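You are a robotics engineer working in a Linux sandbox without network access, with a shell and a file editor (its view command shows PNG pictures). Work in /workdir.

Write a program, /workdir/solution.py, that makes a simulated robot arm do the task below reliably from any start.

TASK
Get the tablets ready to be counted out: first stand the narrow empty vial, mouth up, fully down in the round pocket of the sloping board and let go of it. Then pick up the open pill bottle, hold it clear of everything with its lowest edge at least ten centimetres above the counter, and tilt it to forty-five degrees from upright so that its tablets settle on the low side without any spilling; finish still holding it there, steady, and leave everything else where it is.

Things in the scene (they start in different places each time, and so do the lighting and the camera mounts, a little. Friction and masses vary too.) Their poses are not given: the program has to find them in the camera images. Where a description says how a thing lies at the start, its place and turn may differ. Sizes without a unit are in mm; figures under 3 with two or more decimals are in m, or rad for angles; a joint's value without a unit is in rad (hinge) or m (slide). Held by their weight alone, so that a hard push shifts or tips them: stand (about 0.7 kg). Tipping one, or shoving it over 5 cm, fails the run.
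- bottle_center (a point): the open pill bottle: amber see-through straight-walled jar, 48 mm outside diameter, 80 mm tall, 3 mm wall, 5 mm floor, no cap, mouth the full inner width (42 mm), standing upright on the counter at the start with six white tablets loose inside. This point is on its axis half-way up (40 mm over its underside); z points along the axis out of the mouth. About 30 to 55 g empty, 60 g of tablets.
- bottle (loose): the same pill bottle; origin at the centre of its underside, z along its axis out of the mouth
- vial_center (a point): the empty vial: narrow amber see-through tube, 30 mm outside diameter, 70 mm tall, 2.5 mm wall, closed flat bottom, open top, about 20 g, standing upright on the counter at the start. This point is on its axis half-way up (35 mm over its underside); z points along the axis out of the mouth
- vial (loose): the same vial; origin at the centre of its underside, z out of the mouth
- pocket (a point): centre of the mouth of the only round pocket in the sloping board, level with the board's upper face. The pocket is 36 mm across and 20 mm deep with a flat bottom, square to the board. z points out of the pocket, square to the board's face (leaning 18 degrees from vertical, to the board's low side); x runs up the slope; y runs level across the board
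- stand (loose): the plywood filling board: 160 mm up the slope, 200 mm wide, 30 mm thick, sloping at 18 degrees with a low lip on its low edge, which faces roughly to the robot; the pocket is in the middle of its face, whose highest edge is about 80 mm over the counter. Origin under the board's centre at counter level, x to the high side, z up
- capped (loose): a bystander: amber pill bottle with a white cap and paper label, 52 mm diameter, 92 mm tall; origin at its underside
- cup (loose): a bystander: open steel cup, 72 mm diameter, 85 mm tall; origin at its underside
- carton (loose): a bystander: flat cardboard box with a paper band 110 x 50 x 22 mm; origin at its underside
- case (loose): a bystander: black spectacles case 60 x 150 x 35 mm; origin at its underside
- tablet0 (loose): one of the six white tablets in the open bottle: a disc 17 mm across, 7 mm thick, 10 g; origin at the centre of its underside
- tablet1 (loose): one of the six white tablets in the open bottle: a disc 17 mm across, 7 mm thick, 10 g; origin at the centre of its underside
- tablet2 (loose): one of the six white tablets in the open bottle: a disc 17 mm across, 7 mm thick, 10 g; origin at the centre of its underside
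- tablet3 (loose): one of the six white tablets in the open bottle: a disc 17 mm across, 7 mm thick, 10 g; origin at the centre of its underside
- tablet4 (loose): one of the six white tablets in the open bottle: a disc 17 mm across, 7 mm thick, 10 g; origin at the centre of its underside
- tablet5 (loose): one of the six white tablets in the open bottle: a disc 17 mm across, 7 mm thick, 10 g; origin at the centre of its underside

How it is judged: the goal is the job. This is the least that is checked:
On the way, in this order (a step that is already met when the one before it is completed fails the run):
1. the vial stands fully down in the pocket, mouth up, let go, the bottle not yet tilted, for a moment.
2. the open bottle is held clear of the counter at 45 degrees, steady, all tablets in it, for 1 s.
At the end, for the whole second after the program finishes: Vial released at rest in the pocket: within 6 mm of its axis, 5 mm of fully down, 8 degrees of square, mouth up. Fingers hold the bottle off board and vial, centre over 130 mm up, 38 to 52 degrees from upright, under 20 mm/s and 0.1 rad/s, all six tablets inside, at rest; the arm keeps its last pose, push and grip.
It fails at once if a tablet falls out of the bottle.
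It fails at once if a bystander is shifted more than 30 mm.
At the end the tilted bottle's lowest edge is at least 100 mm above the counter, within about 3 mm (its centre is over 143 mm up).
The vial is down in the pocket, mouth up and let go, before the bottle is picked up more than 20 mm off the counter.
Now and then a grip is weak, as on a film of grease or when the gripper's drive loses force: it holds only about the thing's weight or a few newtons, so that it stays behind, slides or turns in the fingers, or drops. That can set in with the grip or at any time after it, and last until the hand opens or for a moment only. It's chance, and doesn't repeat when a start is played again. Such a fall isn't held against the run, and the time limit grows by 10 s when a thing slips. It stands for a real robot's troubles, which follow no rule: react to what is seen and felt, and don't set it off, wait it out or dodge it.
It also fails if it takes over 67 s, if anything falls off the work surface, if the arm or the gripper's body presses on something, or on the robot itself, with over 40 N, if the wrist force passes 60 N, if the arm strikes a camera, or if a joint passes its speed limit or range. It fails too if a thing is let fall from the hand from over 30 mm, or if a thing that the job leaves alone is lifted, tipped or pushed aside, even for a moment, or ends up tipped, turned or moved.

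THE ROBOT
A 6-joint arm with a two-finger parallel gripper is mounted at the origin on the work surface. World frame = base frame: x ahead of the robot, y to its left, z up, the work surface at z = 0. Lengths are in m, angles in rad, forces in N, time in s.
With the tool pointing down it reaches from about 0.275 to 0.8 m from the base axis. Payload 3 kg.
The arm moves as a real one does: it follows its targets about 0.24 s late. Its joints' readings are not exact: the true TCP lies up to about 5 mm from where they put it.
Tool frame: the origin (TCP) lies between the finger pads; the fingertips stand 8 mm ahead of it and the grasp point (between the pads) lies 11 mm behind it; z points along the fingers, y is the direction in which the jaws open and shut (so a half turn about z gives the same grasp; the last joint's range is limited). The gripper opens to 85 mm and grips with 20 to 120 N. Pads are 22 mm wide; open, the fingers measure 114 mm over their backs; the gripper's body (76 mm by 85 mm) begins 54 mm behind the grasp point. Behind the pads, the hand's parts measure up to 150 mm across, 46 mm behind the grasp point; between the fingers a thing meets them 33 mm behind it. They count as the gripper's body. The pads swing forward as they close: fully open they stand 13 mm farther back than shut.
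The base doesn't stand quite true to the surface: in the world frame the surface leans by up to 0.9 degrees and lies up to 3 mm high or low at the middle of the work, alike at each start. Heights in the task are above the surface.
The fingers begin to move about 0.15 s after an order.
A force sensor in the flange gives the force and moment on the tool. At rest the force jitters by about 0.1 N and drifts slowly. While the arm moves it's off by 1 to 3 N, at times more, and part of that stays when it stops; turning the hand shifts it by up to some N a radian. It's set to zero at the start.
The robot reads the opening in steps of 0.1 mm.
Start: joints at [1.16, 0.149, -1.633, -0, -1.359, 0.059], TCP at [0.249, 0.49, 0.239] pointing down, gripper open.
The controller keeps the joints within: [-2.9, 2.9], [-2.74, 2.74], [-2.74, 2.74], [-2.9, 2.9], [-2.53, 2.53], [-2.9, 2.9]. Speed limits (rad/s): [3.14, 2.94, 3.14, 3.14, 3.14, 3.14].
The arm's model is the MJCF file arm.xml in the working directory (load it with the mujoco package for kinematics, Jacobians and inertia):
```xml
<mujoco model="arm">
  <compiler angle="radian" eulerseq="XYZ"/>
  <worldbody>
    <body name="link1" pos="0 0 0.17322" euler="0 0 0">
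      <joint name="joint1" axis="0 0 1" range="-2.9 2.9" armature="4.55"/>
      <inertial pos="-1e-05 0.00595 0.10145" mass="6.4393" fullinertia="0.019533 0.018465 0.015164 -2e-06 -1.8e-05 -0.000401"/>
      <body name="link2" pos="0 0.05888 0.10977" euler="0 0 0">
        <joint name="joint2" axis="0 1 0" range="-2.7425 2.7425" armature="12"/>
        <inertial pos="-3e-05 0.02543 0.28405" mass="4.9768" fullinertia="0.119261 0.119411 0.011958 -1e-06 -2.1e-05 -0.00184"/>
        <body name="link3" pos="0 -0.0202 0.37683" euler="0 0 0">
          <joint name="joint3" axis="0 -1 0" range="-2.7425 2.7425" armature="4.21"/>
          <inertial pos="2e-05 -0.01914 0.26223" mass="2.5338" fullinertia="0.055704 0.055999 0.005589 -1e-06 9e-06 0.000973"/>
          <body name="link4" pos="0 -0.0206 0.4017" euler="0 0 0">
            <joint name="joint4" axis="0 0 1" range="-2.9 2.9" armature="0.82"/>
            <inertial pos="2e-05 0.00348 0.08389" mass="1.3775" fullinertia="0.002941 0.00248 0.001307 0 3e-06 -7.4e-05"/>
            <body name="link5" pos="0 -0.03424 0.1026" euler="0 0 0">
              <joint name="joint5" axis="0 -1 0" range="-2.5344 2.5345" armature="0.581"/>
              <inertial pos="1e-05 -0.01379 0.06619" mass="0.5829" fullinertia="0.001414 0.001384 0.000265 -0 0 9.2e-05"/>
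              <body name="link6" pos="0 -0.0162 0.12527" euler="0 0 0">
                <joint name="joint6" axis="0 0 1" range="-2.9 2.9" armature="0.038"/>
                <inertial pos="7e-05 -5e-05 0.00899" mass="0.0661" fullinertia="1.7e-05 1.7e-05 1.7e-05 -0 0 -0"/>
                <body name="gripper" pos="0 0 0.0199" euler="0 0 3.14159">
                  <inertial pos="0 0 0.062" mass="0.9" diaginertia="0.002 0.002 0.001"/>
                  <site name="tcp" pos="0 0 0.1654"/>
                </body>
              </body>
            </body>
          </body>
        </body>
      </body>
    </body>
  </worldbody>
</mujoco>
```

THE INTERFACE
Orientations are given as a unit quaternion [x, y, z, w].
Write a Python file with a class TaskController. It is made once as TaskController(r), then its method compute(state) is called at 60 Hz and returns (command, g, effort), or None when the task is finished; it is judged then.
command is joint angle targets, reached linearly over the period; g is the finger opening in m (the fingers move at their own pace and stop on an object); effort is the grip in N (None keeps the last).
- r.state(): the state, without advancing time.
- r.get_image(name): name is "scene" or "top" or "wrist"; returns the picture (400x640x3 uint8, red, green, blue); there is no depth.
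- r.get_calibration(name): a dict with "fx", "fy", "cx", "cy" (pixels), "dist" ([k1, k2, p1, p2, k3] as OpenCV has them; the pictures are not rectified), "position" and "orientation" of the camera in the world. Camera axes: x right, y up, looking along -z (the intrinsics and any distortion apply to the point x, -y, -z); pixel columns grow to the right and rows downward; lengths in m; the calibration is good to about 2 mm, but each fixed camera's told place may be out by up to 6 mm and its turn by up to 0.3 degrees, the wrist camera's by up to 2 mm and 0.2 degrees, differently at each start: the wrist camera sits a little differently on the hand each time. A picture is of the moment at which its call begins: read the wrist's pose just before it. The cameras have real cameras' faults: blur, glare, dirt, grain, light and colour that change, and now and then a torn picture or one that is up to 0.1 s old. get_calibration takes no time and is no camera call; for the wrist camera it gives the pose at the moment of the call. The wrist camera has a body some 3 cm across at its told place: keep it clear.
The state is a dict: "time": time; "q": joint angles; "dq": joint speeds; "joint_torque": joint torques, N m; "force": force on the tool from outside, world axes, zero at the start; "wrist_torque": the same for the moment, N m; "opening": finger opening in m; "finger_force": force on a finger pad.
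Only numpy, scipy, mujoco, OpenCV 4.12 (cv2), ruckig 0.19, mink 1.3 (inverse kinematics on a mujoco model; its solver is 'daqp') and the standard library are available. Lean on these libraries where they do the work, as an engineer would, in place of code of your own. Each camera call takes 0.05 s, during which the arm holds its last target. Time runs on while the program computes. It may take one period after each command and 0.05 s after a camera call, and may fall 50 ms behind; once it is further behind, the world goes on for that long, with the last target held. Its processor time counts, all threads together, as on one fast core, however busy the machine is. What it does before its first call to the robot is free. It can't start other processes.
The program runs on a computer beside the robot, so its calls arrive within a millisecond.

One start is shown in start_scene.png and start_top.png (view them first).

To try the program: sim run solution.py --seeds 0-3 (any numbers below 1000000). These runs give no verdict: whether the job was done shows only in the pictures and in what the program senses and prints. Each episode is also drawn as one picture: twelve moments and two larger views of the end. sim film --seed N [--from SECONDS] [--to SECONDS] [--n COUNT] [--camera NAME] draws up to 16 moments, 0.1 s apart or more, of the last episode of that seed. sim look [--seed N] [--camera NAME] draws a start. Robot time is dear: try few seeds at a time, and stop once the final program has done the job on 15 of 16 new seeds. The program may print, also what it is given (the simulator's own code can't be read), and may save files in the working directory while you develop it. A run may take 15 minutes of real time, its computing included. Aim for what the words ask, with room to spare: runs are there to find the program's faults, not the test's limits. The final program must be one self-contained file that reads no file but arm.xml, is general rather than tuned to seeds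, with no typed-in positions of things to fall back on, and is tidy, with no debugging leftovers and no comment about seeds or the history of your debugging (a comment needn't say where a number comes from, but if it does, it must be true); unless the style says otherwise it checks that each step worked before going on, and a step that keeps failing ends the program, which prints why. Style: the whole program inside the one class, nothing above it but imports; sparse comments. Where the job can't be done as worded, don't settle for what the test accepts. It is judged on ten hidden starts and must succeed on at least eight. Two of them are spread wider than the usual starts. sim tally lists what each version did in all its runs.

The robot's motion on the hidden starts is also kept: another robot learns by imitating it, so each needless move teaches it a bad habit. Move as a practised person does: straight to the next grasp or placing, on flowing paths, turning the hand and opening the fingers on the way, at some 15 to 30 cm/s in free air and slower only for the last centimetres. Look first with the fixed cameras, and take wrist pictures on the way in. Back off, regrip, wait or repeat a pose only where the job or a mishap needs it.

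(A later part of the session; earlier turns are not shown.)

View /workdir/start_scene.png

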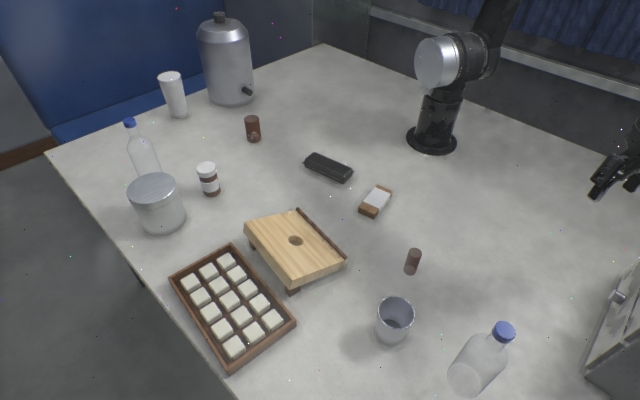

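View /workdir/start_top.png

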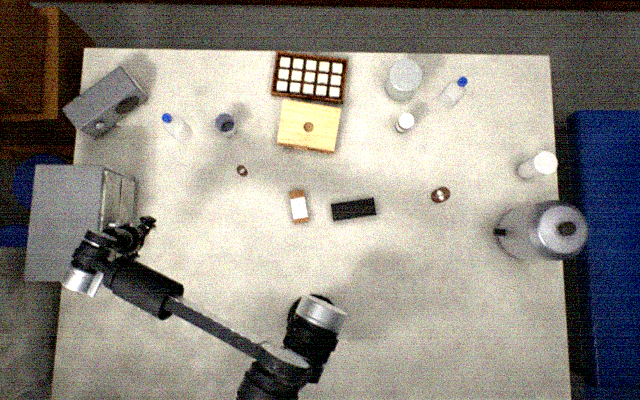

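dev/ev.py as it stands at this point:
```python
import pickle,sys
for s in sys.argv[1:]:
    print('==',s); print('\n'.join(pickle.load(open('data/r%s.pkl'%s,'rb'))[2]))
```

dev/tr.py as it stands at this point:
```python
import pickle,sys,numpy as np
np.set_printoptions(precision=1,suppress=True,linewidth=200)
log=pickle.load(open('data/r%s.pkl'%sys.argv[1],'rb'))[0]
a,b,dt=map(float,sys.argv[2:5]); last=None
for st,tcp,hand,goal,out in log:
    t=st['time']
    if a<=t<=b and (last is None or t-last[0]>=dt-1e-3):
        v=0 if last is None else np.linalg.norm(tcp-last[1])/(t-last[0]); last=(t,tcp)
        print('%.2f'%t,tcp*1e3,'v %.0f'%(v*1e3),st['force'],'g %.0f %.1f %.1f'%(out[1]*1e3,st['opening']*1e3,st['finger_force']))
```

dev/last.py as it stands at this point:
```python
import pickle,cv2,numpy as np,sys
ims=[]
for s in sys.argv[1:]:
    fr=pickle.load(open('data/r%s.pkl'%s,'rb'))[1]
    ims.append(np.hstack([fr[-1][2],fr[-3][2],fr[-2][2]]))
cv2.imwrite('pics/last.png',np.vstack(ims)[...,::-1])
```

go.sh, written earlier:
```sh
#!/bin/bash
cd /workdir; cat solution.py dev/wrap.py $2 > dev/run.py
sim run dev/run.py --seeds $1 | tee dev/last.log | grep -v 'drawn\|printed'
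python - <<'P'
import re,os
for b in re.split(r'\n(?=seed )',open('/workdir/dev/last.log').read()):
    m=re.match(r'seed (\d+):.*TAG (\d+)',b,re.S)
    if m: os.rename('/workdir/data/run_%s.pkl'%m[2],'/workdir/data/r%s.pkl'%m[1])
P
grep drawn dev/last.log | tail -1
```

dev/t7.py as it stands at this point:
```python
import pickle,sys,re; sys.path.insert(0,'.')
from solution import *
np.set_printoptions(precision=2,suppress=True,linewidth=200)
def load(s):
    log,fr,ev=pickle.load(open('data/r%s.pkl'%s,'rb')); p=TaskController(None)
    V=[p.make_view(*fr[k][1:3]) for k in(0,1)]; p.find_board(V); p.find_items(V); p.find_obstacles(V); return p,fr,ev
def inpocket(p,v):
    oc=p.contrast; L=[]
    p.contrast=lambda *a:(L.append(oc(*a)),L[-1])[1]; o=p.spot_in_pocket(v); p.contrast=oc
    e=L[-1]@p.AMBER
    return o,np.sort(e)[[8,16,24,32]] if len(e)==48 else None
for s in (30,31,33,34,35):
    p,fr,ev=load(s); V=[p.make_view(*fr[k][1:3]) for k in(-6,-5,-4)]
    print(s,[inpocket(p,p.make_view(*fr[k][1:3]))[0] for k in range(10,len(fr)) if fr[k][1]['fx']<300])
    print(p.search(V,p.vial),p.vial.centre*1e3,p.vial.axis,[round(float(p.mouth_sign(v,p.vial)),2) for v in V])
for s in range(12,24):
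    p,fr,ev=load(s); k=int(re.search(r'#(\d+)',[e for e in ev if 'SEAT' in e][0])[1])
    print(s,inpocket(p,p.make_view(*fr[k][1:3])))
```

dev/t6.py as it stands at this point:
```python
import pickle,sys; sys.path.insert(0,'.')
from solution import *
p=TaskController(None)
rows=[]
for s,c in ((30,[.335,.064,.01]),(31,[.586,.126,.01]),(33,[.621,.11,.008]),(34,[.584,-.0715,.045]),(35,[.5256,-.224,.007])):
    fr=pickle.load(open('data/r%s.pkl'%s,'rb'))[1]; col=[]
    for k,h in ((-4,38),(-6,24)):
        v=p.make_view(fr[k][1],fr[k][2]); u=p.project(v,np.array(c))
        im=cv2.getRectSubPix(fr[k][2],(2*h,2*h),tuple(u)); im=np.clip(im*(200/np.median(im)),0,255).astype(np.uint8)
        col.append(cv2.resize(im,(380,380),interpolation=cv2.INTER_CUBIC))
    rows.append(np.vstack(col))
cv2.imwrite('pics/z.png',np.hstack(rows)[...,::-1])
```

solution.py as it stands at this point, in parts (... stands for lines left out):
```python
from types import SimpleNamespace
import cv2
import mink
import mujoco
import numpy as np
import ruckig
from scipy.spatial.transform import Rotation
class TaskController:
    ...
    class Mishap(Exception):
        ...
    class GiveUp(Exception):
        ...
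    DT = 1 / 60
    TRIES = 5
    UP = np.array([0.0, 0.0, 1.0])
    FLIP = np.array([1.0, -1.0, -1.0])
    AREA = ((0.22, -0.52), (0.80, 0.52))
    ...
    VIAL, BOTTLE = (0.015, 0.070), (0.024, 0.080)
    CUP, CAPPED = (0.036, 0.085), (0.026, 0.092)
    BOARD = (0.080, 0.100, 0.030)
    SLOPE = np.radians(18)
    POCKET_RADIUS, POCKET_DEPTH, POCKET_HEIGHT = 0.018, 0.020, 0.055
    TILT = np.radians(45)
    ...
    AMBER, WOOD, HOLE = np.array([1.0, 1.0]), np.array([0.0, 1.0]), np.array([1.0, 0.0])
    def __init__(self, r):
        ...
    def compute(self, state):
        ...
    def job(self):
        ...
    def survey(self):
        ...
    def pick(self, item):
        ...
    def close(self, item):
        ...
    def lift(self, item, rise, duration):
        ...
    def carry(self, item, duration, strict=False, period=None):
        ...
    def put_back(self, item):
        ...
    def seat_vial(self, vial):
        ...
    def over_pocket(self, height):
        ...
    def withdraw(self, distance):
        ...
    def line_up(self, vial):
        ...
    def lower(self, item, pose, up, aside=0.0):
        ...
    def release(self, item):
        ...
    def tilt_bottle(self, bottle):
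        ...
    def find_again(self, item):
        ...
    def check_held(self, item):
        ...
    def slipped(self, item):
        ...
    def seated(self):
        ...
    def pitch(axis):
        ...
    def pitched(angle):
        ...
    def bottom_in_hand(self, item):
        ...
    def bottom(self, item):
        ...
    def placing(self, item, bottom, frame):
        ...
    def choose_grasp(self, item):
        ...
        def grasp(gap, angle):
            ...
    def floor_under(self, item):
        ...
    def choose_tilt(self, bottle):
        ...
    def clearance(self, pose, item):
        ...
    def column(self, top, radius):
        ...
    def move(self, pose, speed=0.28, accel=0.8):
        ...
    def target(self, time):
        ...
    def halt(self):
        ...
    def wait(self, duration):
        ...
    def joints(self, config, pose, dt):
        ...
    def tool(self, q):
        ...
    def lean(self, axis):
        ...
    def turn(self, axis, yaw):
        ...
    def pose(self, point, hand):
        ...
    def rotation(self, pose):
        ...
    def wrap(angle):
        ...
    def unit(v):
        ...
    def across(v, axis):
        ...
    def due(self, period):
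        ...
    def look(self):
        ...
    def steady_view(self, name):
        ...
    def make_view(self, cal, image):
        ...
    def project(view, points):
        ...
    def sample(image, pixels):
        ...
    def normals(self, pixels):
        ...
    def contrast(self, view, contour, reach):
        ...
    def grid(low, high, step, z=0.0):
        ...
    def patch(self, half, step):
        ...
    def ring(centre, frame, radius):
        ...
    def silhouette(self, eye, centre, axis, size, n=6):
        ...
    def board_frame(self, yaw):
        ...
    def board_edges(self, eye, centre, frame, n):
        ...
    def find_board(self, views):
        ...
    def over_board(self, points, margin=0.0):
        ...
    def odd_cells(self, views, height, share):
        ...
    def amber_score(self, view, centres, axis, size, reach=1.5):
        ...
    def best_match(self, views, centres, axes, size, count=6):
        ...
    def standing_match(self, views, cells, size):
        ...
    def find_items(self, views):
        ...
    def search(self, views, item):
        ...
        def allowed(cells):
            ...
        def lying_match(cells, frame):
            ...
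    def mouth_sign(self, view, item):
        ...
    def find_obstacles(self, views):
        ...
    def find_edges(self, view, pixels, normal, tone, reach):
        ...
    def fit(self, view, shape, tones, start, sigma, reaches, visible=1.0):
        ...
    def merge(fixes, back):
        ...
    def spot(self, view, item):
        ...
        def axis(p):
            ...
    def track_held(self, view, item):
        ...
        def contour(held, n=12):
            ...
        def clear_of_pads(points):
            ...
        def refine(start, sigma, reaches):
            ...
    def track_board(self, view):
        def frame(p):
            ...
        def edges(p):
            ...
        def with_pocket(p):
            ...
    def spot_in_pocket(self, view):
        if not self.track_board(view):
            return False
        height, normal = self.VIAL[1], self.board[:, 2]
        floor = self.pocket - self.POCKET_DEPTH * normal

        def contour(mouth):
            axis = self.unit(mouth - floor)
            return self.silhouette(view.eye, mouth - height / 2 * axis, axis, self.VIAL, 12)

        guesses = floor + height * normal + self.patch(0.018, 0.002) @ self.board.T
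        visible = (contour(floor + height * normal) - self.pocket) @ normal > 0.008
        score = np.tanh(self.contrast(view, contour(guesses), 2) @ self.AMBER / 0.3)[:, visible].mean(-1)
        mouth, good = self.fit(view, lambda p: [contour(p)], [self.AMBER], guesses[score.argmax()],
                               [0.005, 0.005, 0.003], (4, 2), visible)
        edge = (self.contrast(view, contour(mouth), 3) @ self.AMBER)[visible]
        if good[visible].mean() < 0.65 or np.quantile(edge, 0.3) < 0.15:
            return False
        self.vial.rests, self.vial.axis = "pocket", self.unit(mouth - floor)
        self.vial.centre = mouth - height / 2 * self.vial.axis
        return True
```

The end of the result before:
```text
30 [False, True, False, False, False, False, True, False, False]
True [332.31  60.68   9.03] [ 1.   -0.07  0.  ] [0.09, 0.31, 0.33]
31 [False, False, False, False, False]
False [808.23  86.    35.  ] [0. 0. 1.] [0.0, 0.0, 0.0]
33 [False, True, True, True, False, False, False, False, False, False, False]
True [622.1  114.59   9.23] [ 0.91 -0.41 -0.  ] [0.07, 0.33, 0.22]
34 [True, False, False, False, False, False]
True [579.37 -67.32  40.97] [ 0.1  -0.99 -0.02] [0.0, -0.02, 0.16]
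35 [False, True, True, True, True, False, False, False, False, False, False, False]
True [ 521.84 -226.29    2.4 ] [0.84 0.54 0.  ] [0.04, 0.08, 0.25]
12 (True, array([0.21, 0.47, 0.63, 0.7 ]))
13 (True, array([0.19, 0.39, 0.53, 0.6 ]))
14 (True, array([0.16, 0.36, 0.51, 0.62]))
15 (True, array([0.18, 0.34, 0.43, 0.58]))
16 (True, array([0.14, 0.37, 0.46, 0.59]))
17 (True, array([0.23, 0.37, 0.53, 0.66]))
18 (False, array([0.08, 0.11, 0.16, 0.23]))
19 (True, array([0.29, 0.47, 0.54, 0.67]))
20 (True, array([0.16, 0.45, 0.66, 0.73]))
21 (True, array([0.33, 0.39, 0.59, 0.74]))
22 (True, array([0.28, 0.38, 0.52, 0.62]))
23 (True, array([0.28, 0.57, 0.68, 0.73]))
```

```bash
cd /workdir; cat > dev/t8.py <<'E'
exec(open('dev/t7.py').read().split('for s in (30')[0])
ims=[]
for s,k in ((30,13),(30,18),(33,11),(33,12),(34,10),(35,11),(35,13),(18,17),(16,25),(12,14)):
    p,fr,ev=load(s); v=p.make_view(*fr[k][1:3]); o=inpocket(p,v); print(s,k,o,p.pocket*1e3)
    im=fr[k][2].copy()
    if hasattr(p.vial,'centre'):
        for q in p.project(v,p.silhouette(v.eye,p.vial.centre,p.vial.axis,p.VIAL,6)): cv2.circle(im,tuple(np.int32(q+.5)),0,(0,255,0))
    u=p.project(v,p.pocket); ims.append(cv2.resize(cv2.getRectSubPix(im,(190,190),(int(u[0]),int(u[1])+30)),None,fx=2,fy=2,interpolation=cv2.INTER_NEAREST))
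cv2.imwrite('pics/z.png',np.vstack([np.hstack(ims[:5]),np.hstack(ims[5:])])[...,::-1])
E
python dev/t8.py
```

View /workdir/pics/z.png

```text
30 13 (False, array([0.1 , 0.34, 0.47, 0.57])) [555.72  95.72  49.63]
30 18 (True, array([0.89, 0.93, 1.23, 1.97])) [554.6   97.94  47.99]
33 11 (True, array([0.06, 0.14, 0.26, 0.44])) [ 571.92 -109.58   46.95]
33 12 (True, array([0.05, 0.16, 0.2 , 0.43])) [ 571.8  -109.55   47.1 ]
34 10 (True, array([0.62, 0.69, 0.83, 0.88])) [637.05 -27.    48.95]
35 11 (True, array([0.43, 0.62, 0.64, 0.67])) [525.44 -58.01  46.81]
35 13 (True, array([0.36, 0.49, 0.61, 0.66])) [525.02 -57.94  46.9 ]
18 17 (False, array([0.08, 0.11, 0.16, 0.23])) [520.22  62.93  51.36]
16 25 (True, array([0.14, 0.37, 0.46, 0.59])) [573.8  -97.35  48.99]
12 14 (True, array([0.21, 0.47, 0.63, 0.7 ])) [663.91 102.86  52.38]
```

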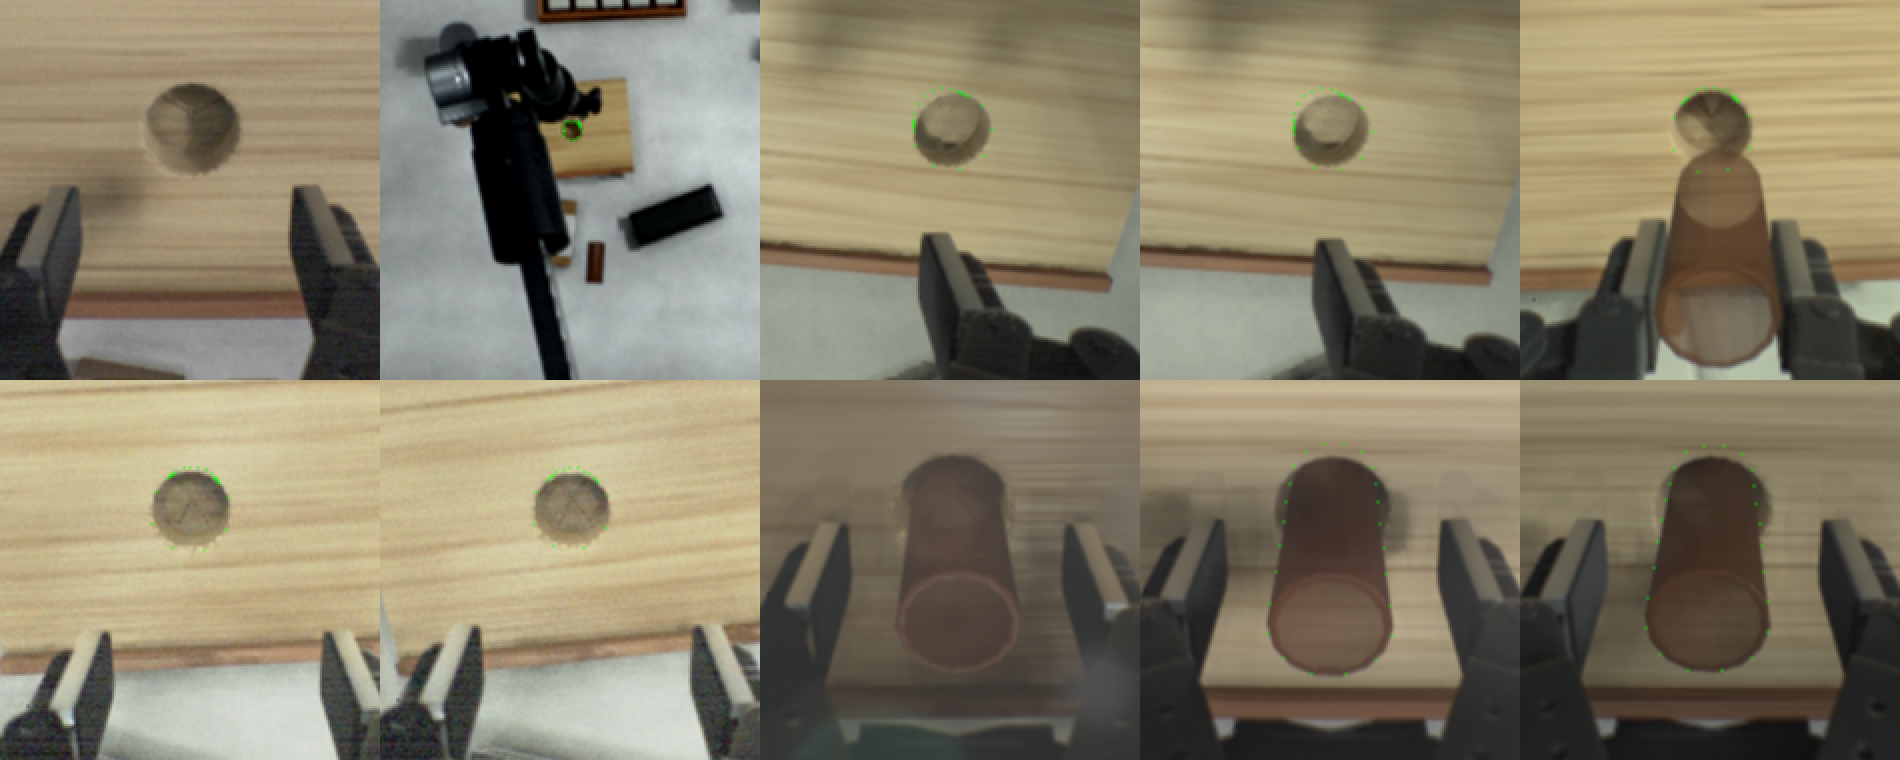

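```bash
cd /workdir; python - <<'E'
s=open('solution.py').read()
def between(a,b,new):
    global s
    i=s.index(a); j=s.index(b,i) if b else len(s); s=s[:i]+new+s[j:]
between("        guesses = floor + height * normal","        self.vial.rests, self.vial.axis = \"pocket\"",'''        def clear_of_pocket(points):
            rise, eye = (points - self.pocket) @ self.board, (view.eye - self.pocket) @ self.board
            on_face = eye + (rise - eye) * eye[2] / (eye[2] - rise[..., 2:])
            return (rise[..., 2] > 0) & (np.linalg.norm(on_face, axis=-1) > self.POCKET_RADIUS + 0.004)

        guesses = floor + height * normal + self.patch(0.018, 0.002) @ self.board.T
        points = contour(guesses)
        visible = clear_of_pocket(points)
        score = (np.tanh(self.contrast(view, points, 2) @ self.AMBER / 0.3) * visible).sum(-1) / (visible.sum(-1) + 6)
        visible = visible[score.argmax()]
        mouth, good = self.fit(view, lambda p: [contour(p)], [self.AMBER], guesses[score.argmax()],
                               [0.005, 0.005, 0.003], (4, 2), visible)
        if good[visible].sum() < max(10, 0.7 * visible.sum()):
            return False
''')
open('solution.py','w').write(s)
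E
sed -i 's/return o,np.sort.*/return o,p.seated() if o else None,(p.vial.centre+.035*p.vial.axis-p.pocket)@p.board*1e3/' dev/t7.py; python dev/t7.py; sed -i 's/STOP=True/STOP=False/' dev/drop.py;  dev/go.sh 33-35 dev/drop.py
```

```text
30 [False, False, False, False, False, False, False, False, False]
True [332.31  60.68   9.03] [ 1.   -0.07  0.  ] [0.09, 0.31, 0.33]
31 [False, False, False, False, False]
False [808.23  86.    35.  ] [0. 0. 1.] [0.0, 0.0, 0.0]
33 [False, False, False, False, False, False, False, False, False, False, False]
True [622.1  114.59   9.23] [ 0.91 -0.41 -0.  ] [0.07, 0.33, 0.22]
34 [False, False, False, False, False, False]
True [579.37 -67.32  40.97] [ 0.1  -0.99 -0.02] [0.0, -0.02, 0.16]
35 [False, False, False, False, False, False, False, False, False, False, False, False]
True [ 521.84 -226.29    2.4 ] [0.84 0.54 0.  ] [0.04, 0.08, 0.25]
12 (True, np.True_, array([-3.21,  0.23, 49.05]))
13 (True, np.True_, array([-2.87, -0.34, 49.93]))
14 (True, np.True_, array([-4.06,  0.1 , 49.87]))
15 (True, np.True_, array([-2.94, -0.94, 49.2 ]))
16 (True, np.True_, array([-3.93, -0.43, 49.  ]))
17 (True, np.True_, array([-3.13, -2.11, 49.76]))
18 (True, np.True_, array([-1.22, -2.12, 48.92]))
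19 (True, np.True_, array([-1.69, -1.63, 50.91]))
20 (True, np.True_, array([-3.15,  0.21, 49.51]))
21 (True, np.True_, array([-3.34, -0.12, 49.72]))
22 (True, np.True_, array([-3.56, -1.1 , 49.15]))
23 (True, np.True_, array([-3.79, -0.18, 49.35]))
seed 33: stopped at 12.36 s: the arm or the gripper's body pressed on something with over 40 N (gripper body on tin_c1) (12.36 s, 1.3 s of it while the program computed)
  peaks (forces smoothed over 0.04 s; joint_speed as a share of its limit): {'wrist_N': 47.42, 'joint_speed': 0.95}
    5.7 s, vial: it slid out of the fingers
seed 34: ran (30.47 s, 1.24 s of it while the program computed)
  peaks (forces smoothed over 0.04 s; joint_speed as a share of its limit): {'wrist_N': 16.17, 'joint_speed': 0.6}
    7.2 s, vial: it slid out of the fingers
    15.2 s, vial: the grip was weak, so it was put back
    The vial is in its pocket and the bottle is held at 45 degrees.
    TAG 90629351
seed 35: ran (12.24 s, 1.06 s of it while the program computed)
  peaks (forces smoothed over 0.04 s; joint_speed as a share of its limit): {'wrist_N': 9.66, 'joint_speed': 0.25}
    7.2 s, vial: it slid out of the fingers
    Stopped: there is no room for the hand at the vial
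    TAG 109818459
3 run
seed 35 drawn, picture: /workdir/pics/film_50_35.png
```

View /workdir/pics/film_50_33.png

View /workdir/pics/film_50_34.png

```bash
cd /workdir; python dev/ev.py 34 | sed -n '14,75p';  python dev/tr.py 34 13.6 17 .1; python dev/ev.py 35 | tail -6; python dev/last.py 35
```

View /workdir/pics/last.png

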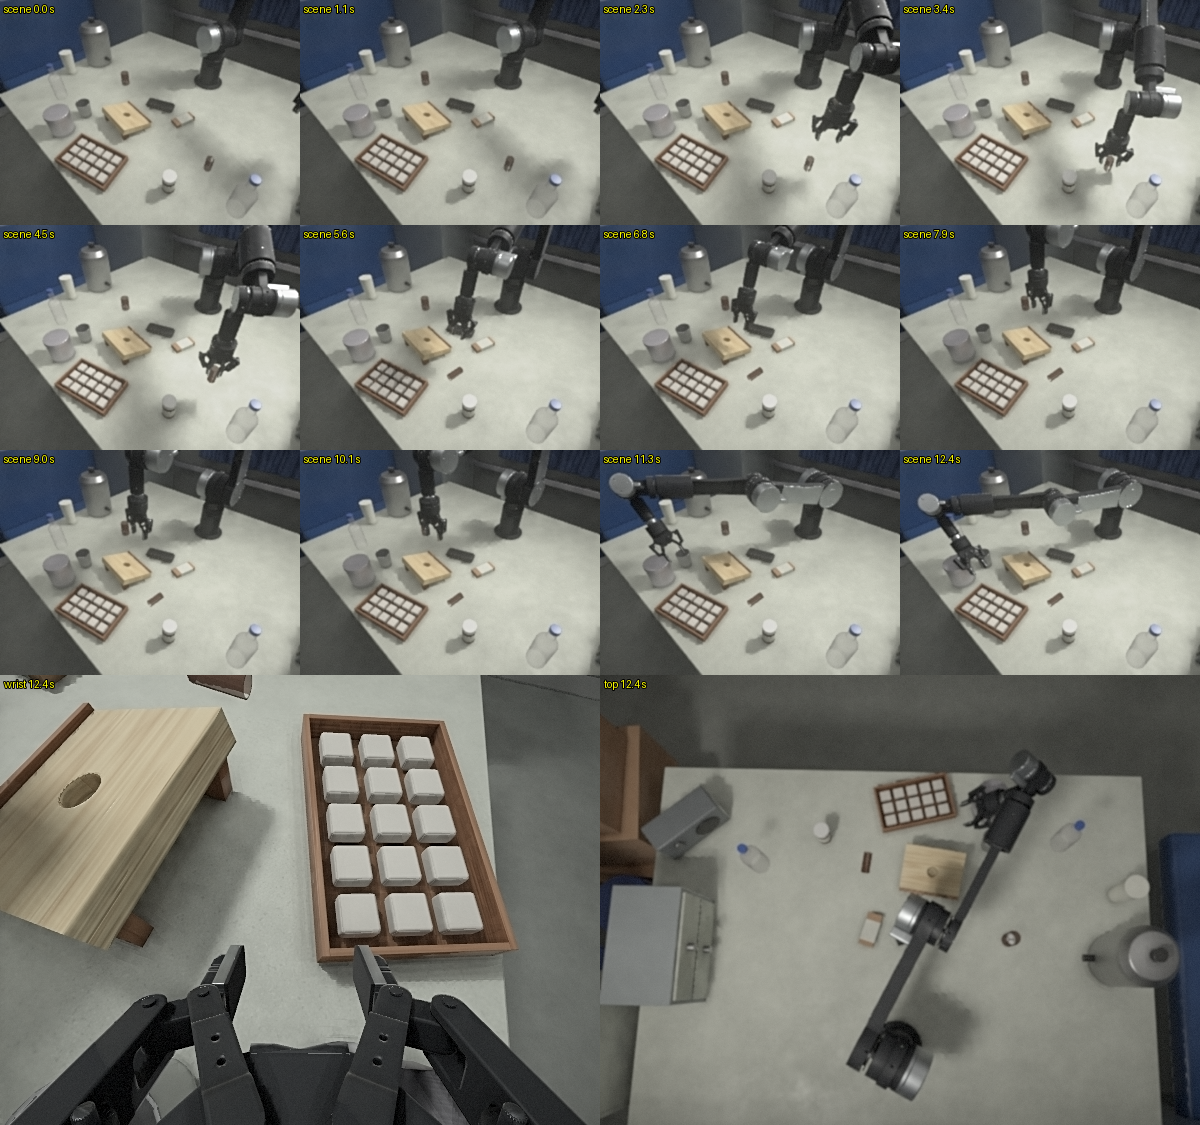

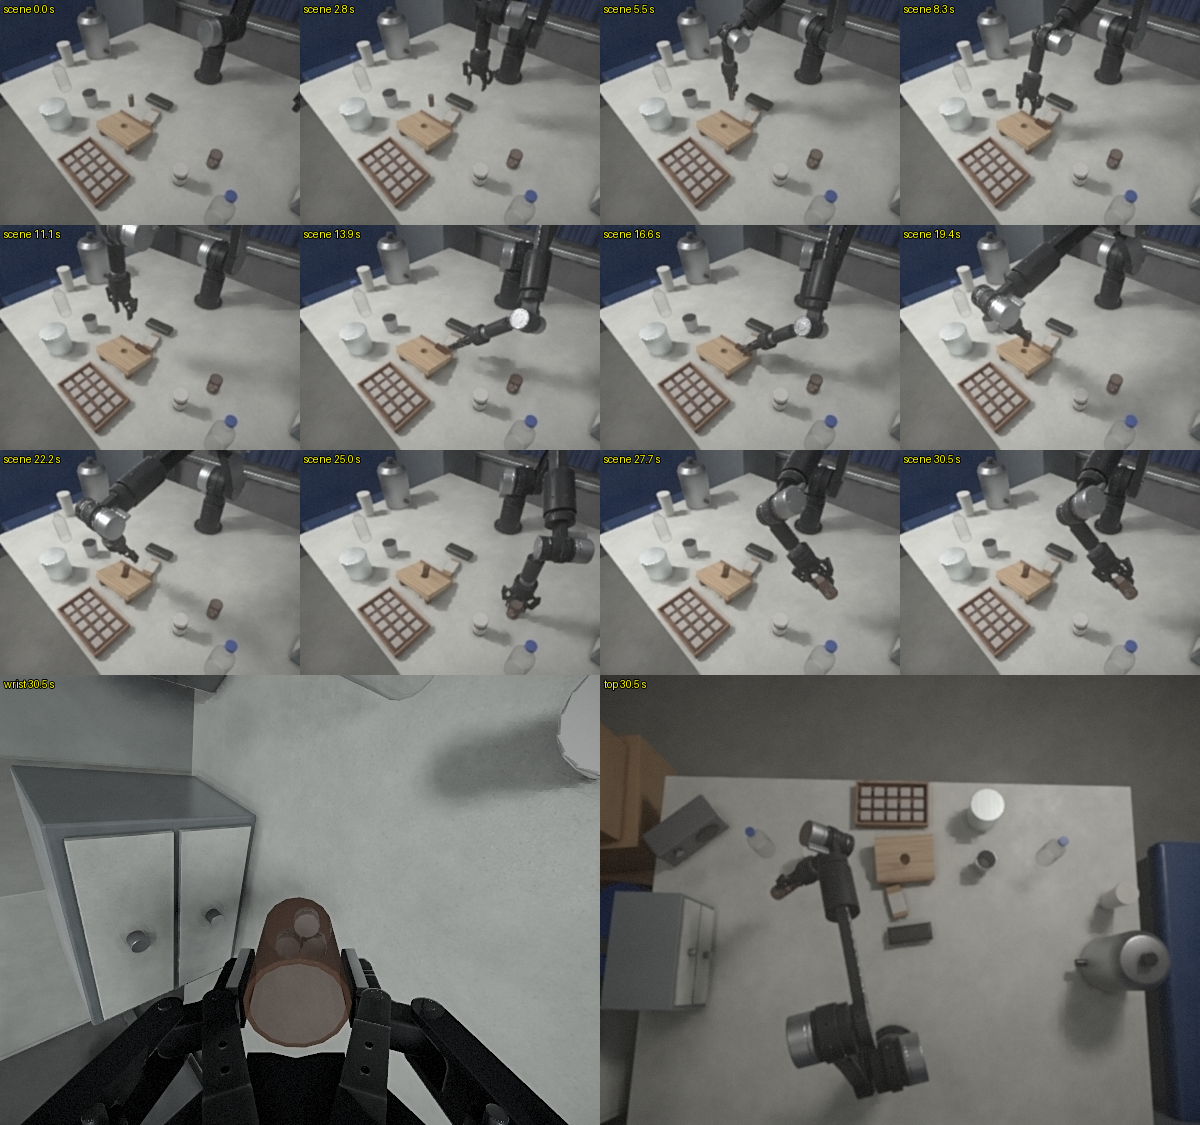

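```text
6.43 board True [636.8 -26.5  49.2] #9 q=0.96,0.88 off [-15.3 -18.   78.5]
6.60 held [-0.1 -0.2  6.7  1.6] #10 q=1.00
6.60 board True [637.2 -27.2  49. ] #10 q=0.96,0.90 off [-0.1 -3.2 64.2]
6.77 held [-7.7 -1.4 29.7  2.6] #11 q=0.56,0.97
6.77 board True [637.6 -27.   45.1] #11 q=0.81,0.68 off [-4.   1.7 22.3]
6.95 held [-36.8   1.1  30.1 701.9] #12 q=0.09,0.88
6.95 board True [637.4 -27.3  49.1] #12 q=0.92,0.89 off [-63.2   1.7   2.6]
7.85 board True [637.5 -27.5  48.9] #13 q=0.98,0.93 off [-51.4  -1.8  13.5]
7.85 spot vial False [ 490.9 -146.2   25.7] [  0.   0. 100.] #13 q=0.12,0.17 tcp [619.4 -31.1 120.5]
7.92 board True [637.5 -27.5  49. ] #14 q=0.98,0.94 off [-51.5  -1.7  13.6]
7.92 spot vial False [ 490.9 -146.2   25.7] [  0.   0. 100.] #14 q=0.38,0.15 tcp [619.4 -31.1 120.5]
9.75 board True [636.8 -27.5  50. ] #17 q=0.96,0.93 off [-32.8   0.4 150.7]
9.75 MATCH 0.71 [786.7 143.4  35. ] [  0.   0. 100.] #17
9.75 MATCH 0.82 [378.8 -93.2  10. ] [-25.9  96.6   0. ] #17
9.75 MATCH 0.98 [575.   17.2  47.4] [-9.9 99.5  2.2] #17
9.75 spot vial True [570.7  20.   41.8] [-8.3 99.6  2.7] #17 q=0.33,0.98 tcp [619.  -31.1 240.3]
12.88 spot vial True [576.1  16.5  43.2] [-9.2 99.5  2.4] #18 q=1.00 tcp [537.2 117.7 171.8]
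13.08 spot vial True [576.4  16.6  44.8] [-9.6 99.5  2.3] #19 q=1.00 tcp [529.7 131.2 165.1]
13.28 spot vial True [576.5  16.6  44.9] [-9.3 99.5  2.4] #20 q=1.00 tcp [529.3 130.2 160.1]
13.48 spot vial True [576.6  16.8  44.9] [-9.4 99.5  2.3] #21 q=1.00 tcp [536.6 114.5 143.7]
13.68 spot vial True [576.7  17.   44.8] [-9.3 99.5  2.4] #22 q=1.00 tcp [545.8  91.3 122.5]
13.88 spot vial True [576.9  17.2  44.4] [-9.3 99.5  2.4] #23 q=1.00 tcp [554.9  69.3 100.5]
14.08 spot vial True [576.9  17.6  44.5] [-9.3 99.5  2.4] #24 q=1.00 tcp [563.8  48.3  78.5]
14.37 close
14.75 closed [  -0.8    0.3   11.1 -785.4]
15.67 board True [639.4 -28.3  50.5] #25 q=0.65,0.81 off [-56.7  16.3  11.8]
15.67 spot vial True [577.   17.9  44.8] [-9.2 99.6  2.4] #25 q=0.50,1.00 tcp [574.2  24.4  53.2]
15.87 spot vial True [577.   17.9  44.8] [-9.1 99.6  2.4] #26 q=1.00 tcp [574.2  24.4  53.2]
16.02 close
16.40 closed [  -2.7   -0.4    8.9 -773.2]
16.78 held [  -2.5   -0.2    8.8 -773.4] #27 q=1.00
16.93 held [  -2.6   -0.1    9.  -773.7] #28 q=1.00
17.35 held [  -2.6   -0.1    9.2 -774. ] #29 q=1.00
17.78 held [  -2.6   -0.1    9.1 -774.3] #30 q=1.00
18.22 held [  -2.6   -0.1    9.2 -774.5] #31 q=1.00
18.63 held [  -2.6   -0.     9.3 -774.8] #32 q=0.96
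18.80 held [  -2.6   -0.     9.5 -775. ] #33 q=1.00
18.80 board True [637.3 -27.   51. ] #33 q=0.77,0.78 off [ 3.6  3.7 79.6]
18.98 held [  -2.6   -0.     9.6 -775.3] #34 q=1.00
18.98 board True [637.7 -27.1  51.4] #34 q=0.75,0.74 off [ 2.6  4.3 71.2]
19.17 held [  -2.7   -0.     9.6 -775.6] #35 q=0.89
19.17 board True [637.9 -27.2  51.5] #35 q=0.69,0.65 off [ 1.4  4.9 58.5]
19.33 held [  -2.6   -0.     9.6 -775.9] #36 q=1.00
19.33 board True [637.8 -27.   51.5] #36 q=0.88,0.82 off [ 0.4  4.5 40.2]
19.52 board True [637.9 -27.4  51.4] #37 q=0.88,0.72 off [-1.1  2.2 19.8]
19.65 lower
21.00 GAP -0.6
21.67 board True [638.5 -27.1  52.9] #38 q=0.81,0.78 off [ -0.3  -1.3 -20.4]
21.67 spot vial True [631.4 -27.9  68.6] [-35.8  -4.5  93.3] #38 q=0.75 tcp [640.3 -28.7  74.1]
21.67 SEATED True [-3.5  0.4 52.2] #38 q=
23.50 spot bottle True [499.3 343.5  39.7] [  0.   0. 100.] #39 q=1.00 tcp [509.4 304.4 157.8]
23.70 spot bottle True [500.3 343.4  40.7] [  0.   0. 100.] #40 q=1.00 tcp [501.1 334.3 140.6]
23.90 spot bottle True [500.2 343.3  40.1] [  0.   0. 100.] #41 q=1.00 tcp [499.8 342.  111.2]
24.10 spot bottle True [500.6 343.5  40.6] [  0.   0. 100.] #42 q=1.00 tcp [500.5 342.8  78.1]
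24.33 close
24.70 closed [-0.2  0.1  7.7  0.4]
25.08 held [-0.1 -0.1  7.8  0.9] #43 q=1.00
25.23 held [-0.1 -0.1  7.9  1.3] #44 q=1.00
25.38 held [-0.1 -0.1  7.9  1.7] #45 q=1.00
25.70 held [-0.  -0.2  7.9  2.1] #46 q=1.00
26.02 held [ 0.  -0.2  7.8  2.4] #47 q=1.00
26.33 held [ 0.  -0.2  7.8  2.8] #48 q=1.00
13.60 [542.1 100.8 131.5] v 0 [ 2.1 -1.2  1.1] g 60 60.1 0.0
13.75 [549.   83.9 115.2] v 163 [ 2.  -0.8  0.2] g 60 60.1 0.0
13.85 [553.5  72.9 104.1] v 162 [ 2.1 -1.2  0.6] g 60 60.1 0.0
13.95 [557.9  62.2  93.2] v 159 [ 1.  -0.8  0.8] g 60 60.1 0.0
14.05 [562.4  51.7  82.1] v 160 [ 1.6  0.3 -0.3] g 60 60.1 0.0
14.15 [566.5  41.7  71.6] v 150 [ 1.6 -0.4  0.7] g 60 60.1 0.0
14.25 [569.7  33.5  62.7] v 125 [ 1.5 -2.1  0.6] g 60 60.1 0.0
14.35 [571.7  28.2  57. ] v 80 [ 1.3 -1.3  0.3] g 60 60.1 0.0
14.45 [572.9  25.7  54.3] v 38 [ 2.  -1.5  0.3] g 0 60.1 0.0
14.55 [573.6  24.9  53.3] v 14 [ 1.9 -1.2  0.7] g 0 56.4 0.0
14.65 [573.9  24.6  52.9] v 5 [ 1.7 -1.3  0.4] g 0 41.9 0.0
14.75 [573.9  24.5  52.7] v 2 [-0.1 -1.5  4.1] g 0 27.9 28.0
14.85 [574.   24.4  52.8] v 1 [ 0.5 -0.4  3.9] g 0 27.9 28.1
14.95 [574.   24.3  52.7] v 1 [ 0.9 -1.   3.5] g 0 27.9 28.1
15.05 [574.   24.3  52.7] v 1 [ 2.  -1.2  1.1] g 0 28.6 3.5
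15.15 [574.2  24.4  53.2] v 5 [ 1.9 -1.5  1.5] g 0 28.7 1.7
15.25 [574.2  24.4  53.2] v 0 [ 2.  -1.4  0.7] g 60 28.7 1.7
15.35 [574.2  24.4  53.2] v 0 [ 1.8 -1.1  0.7] g 60 28.7 1.7
15.45 [574.2  24.4  53.2] v 0 [ 1.9 -1.1  0.7] g 60 37.0 0.0
15.55 [574.2  24.4  53.2] v 0 [ 1.9 -1.   1.2] g 60 51.9 0.0
15.65 [574.2  24.4  53.2] v 0 [ 2.  -1.   0.8] g 60 59.9 0.0
15.75 [574.2  24.4  53.2] v 0 [ 1.9 -1.1  1.1] g 60 60.1 0.0
15.85 [574.2  24.4  53.2] v 0 [ 2.4 -1.4  0.8] g 60 60.1 0.0
15.95 [574.2  24.4  53.2] v 0 [ 1.7 -1.1  0.9] g 60 60.1 0.0
16.05 [574.2  24.3  53.3] v 1 [ 1.4 -0.9  0.5] g 0 60.1 0.0
16.15 [574.2  23.2  53.8] v 13 [ 2.  -1.3  0.7] g 0 60.1 0.0
16.25 [573.9  22.5  53.1] v 11 [ 2.  -1.4  0.4] g 0 49.3 0.0
16.35 [573.7  22.1  52.6] v 7 [ 1.6 -1.4 -0.3] g 0 34.3 0.0
16.45 [573.7  21.9  52.6] v 1 [ 2.2 -1.6  1.5] g 0 27.9 28.3
16.55 [573.7  22.7  52.6] v 8 [ 2.3 -1.6  2.1] g 0 27.9 28.3
16.65 [573.5  23.4  52.7] v 7 [ 2.2 -1.3  1.2] g 0 27.9 28.3
16.75 [573.   23.4  53.3] v 8 [ 1.4 -1.1 -0.6] g 0 27.9 28.2
16.85 [573.2  23.2  60. ] v 67 [ 2.2 -0.5 -0.9] g 0 27.9 28.2
17.00 [572.5  23.4  82.8] v 153 [ 1.8 -1.5  0.4] g 0 27.9 28.2
7.86 spot vial False [ 422.4 -307.8   22.1] [  0.   0. 100.] #12 q=0.27,0.52 tcp [487.3 -79.6 148.9]
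9.62 board True [523.8 -58.6  47.7] #15 q=0.67,0.81 off [  6.7  -6.7 155.7]
9.62 MATCH 0.67 [800.8 162.8  35. ] [  0.   0. 100.] #15
9.62 MATCH 0.95 [ 520.7 -226.     7.7] [86.6 50.   0. ] #15
9.62 MATCH 0.61 [ 494.6 -124.9   46.9] [-27.4  96.1   2.3] #15
9.62 spot vial True [ 516.8 -229.5    2.2] [84.4 53.7  0. ] #15 q=0.27,1.00 tcp [487.2 -78.9 240.2]
```

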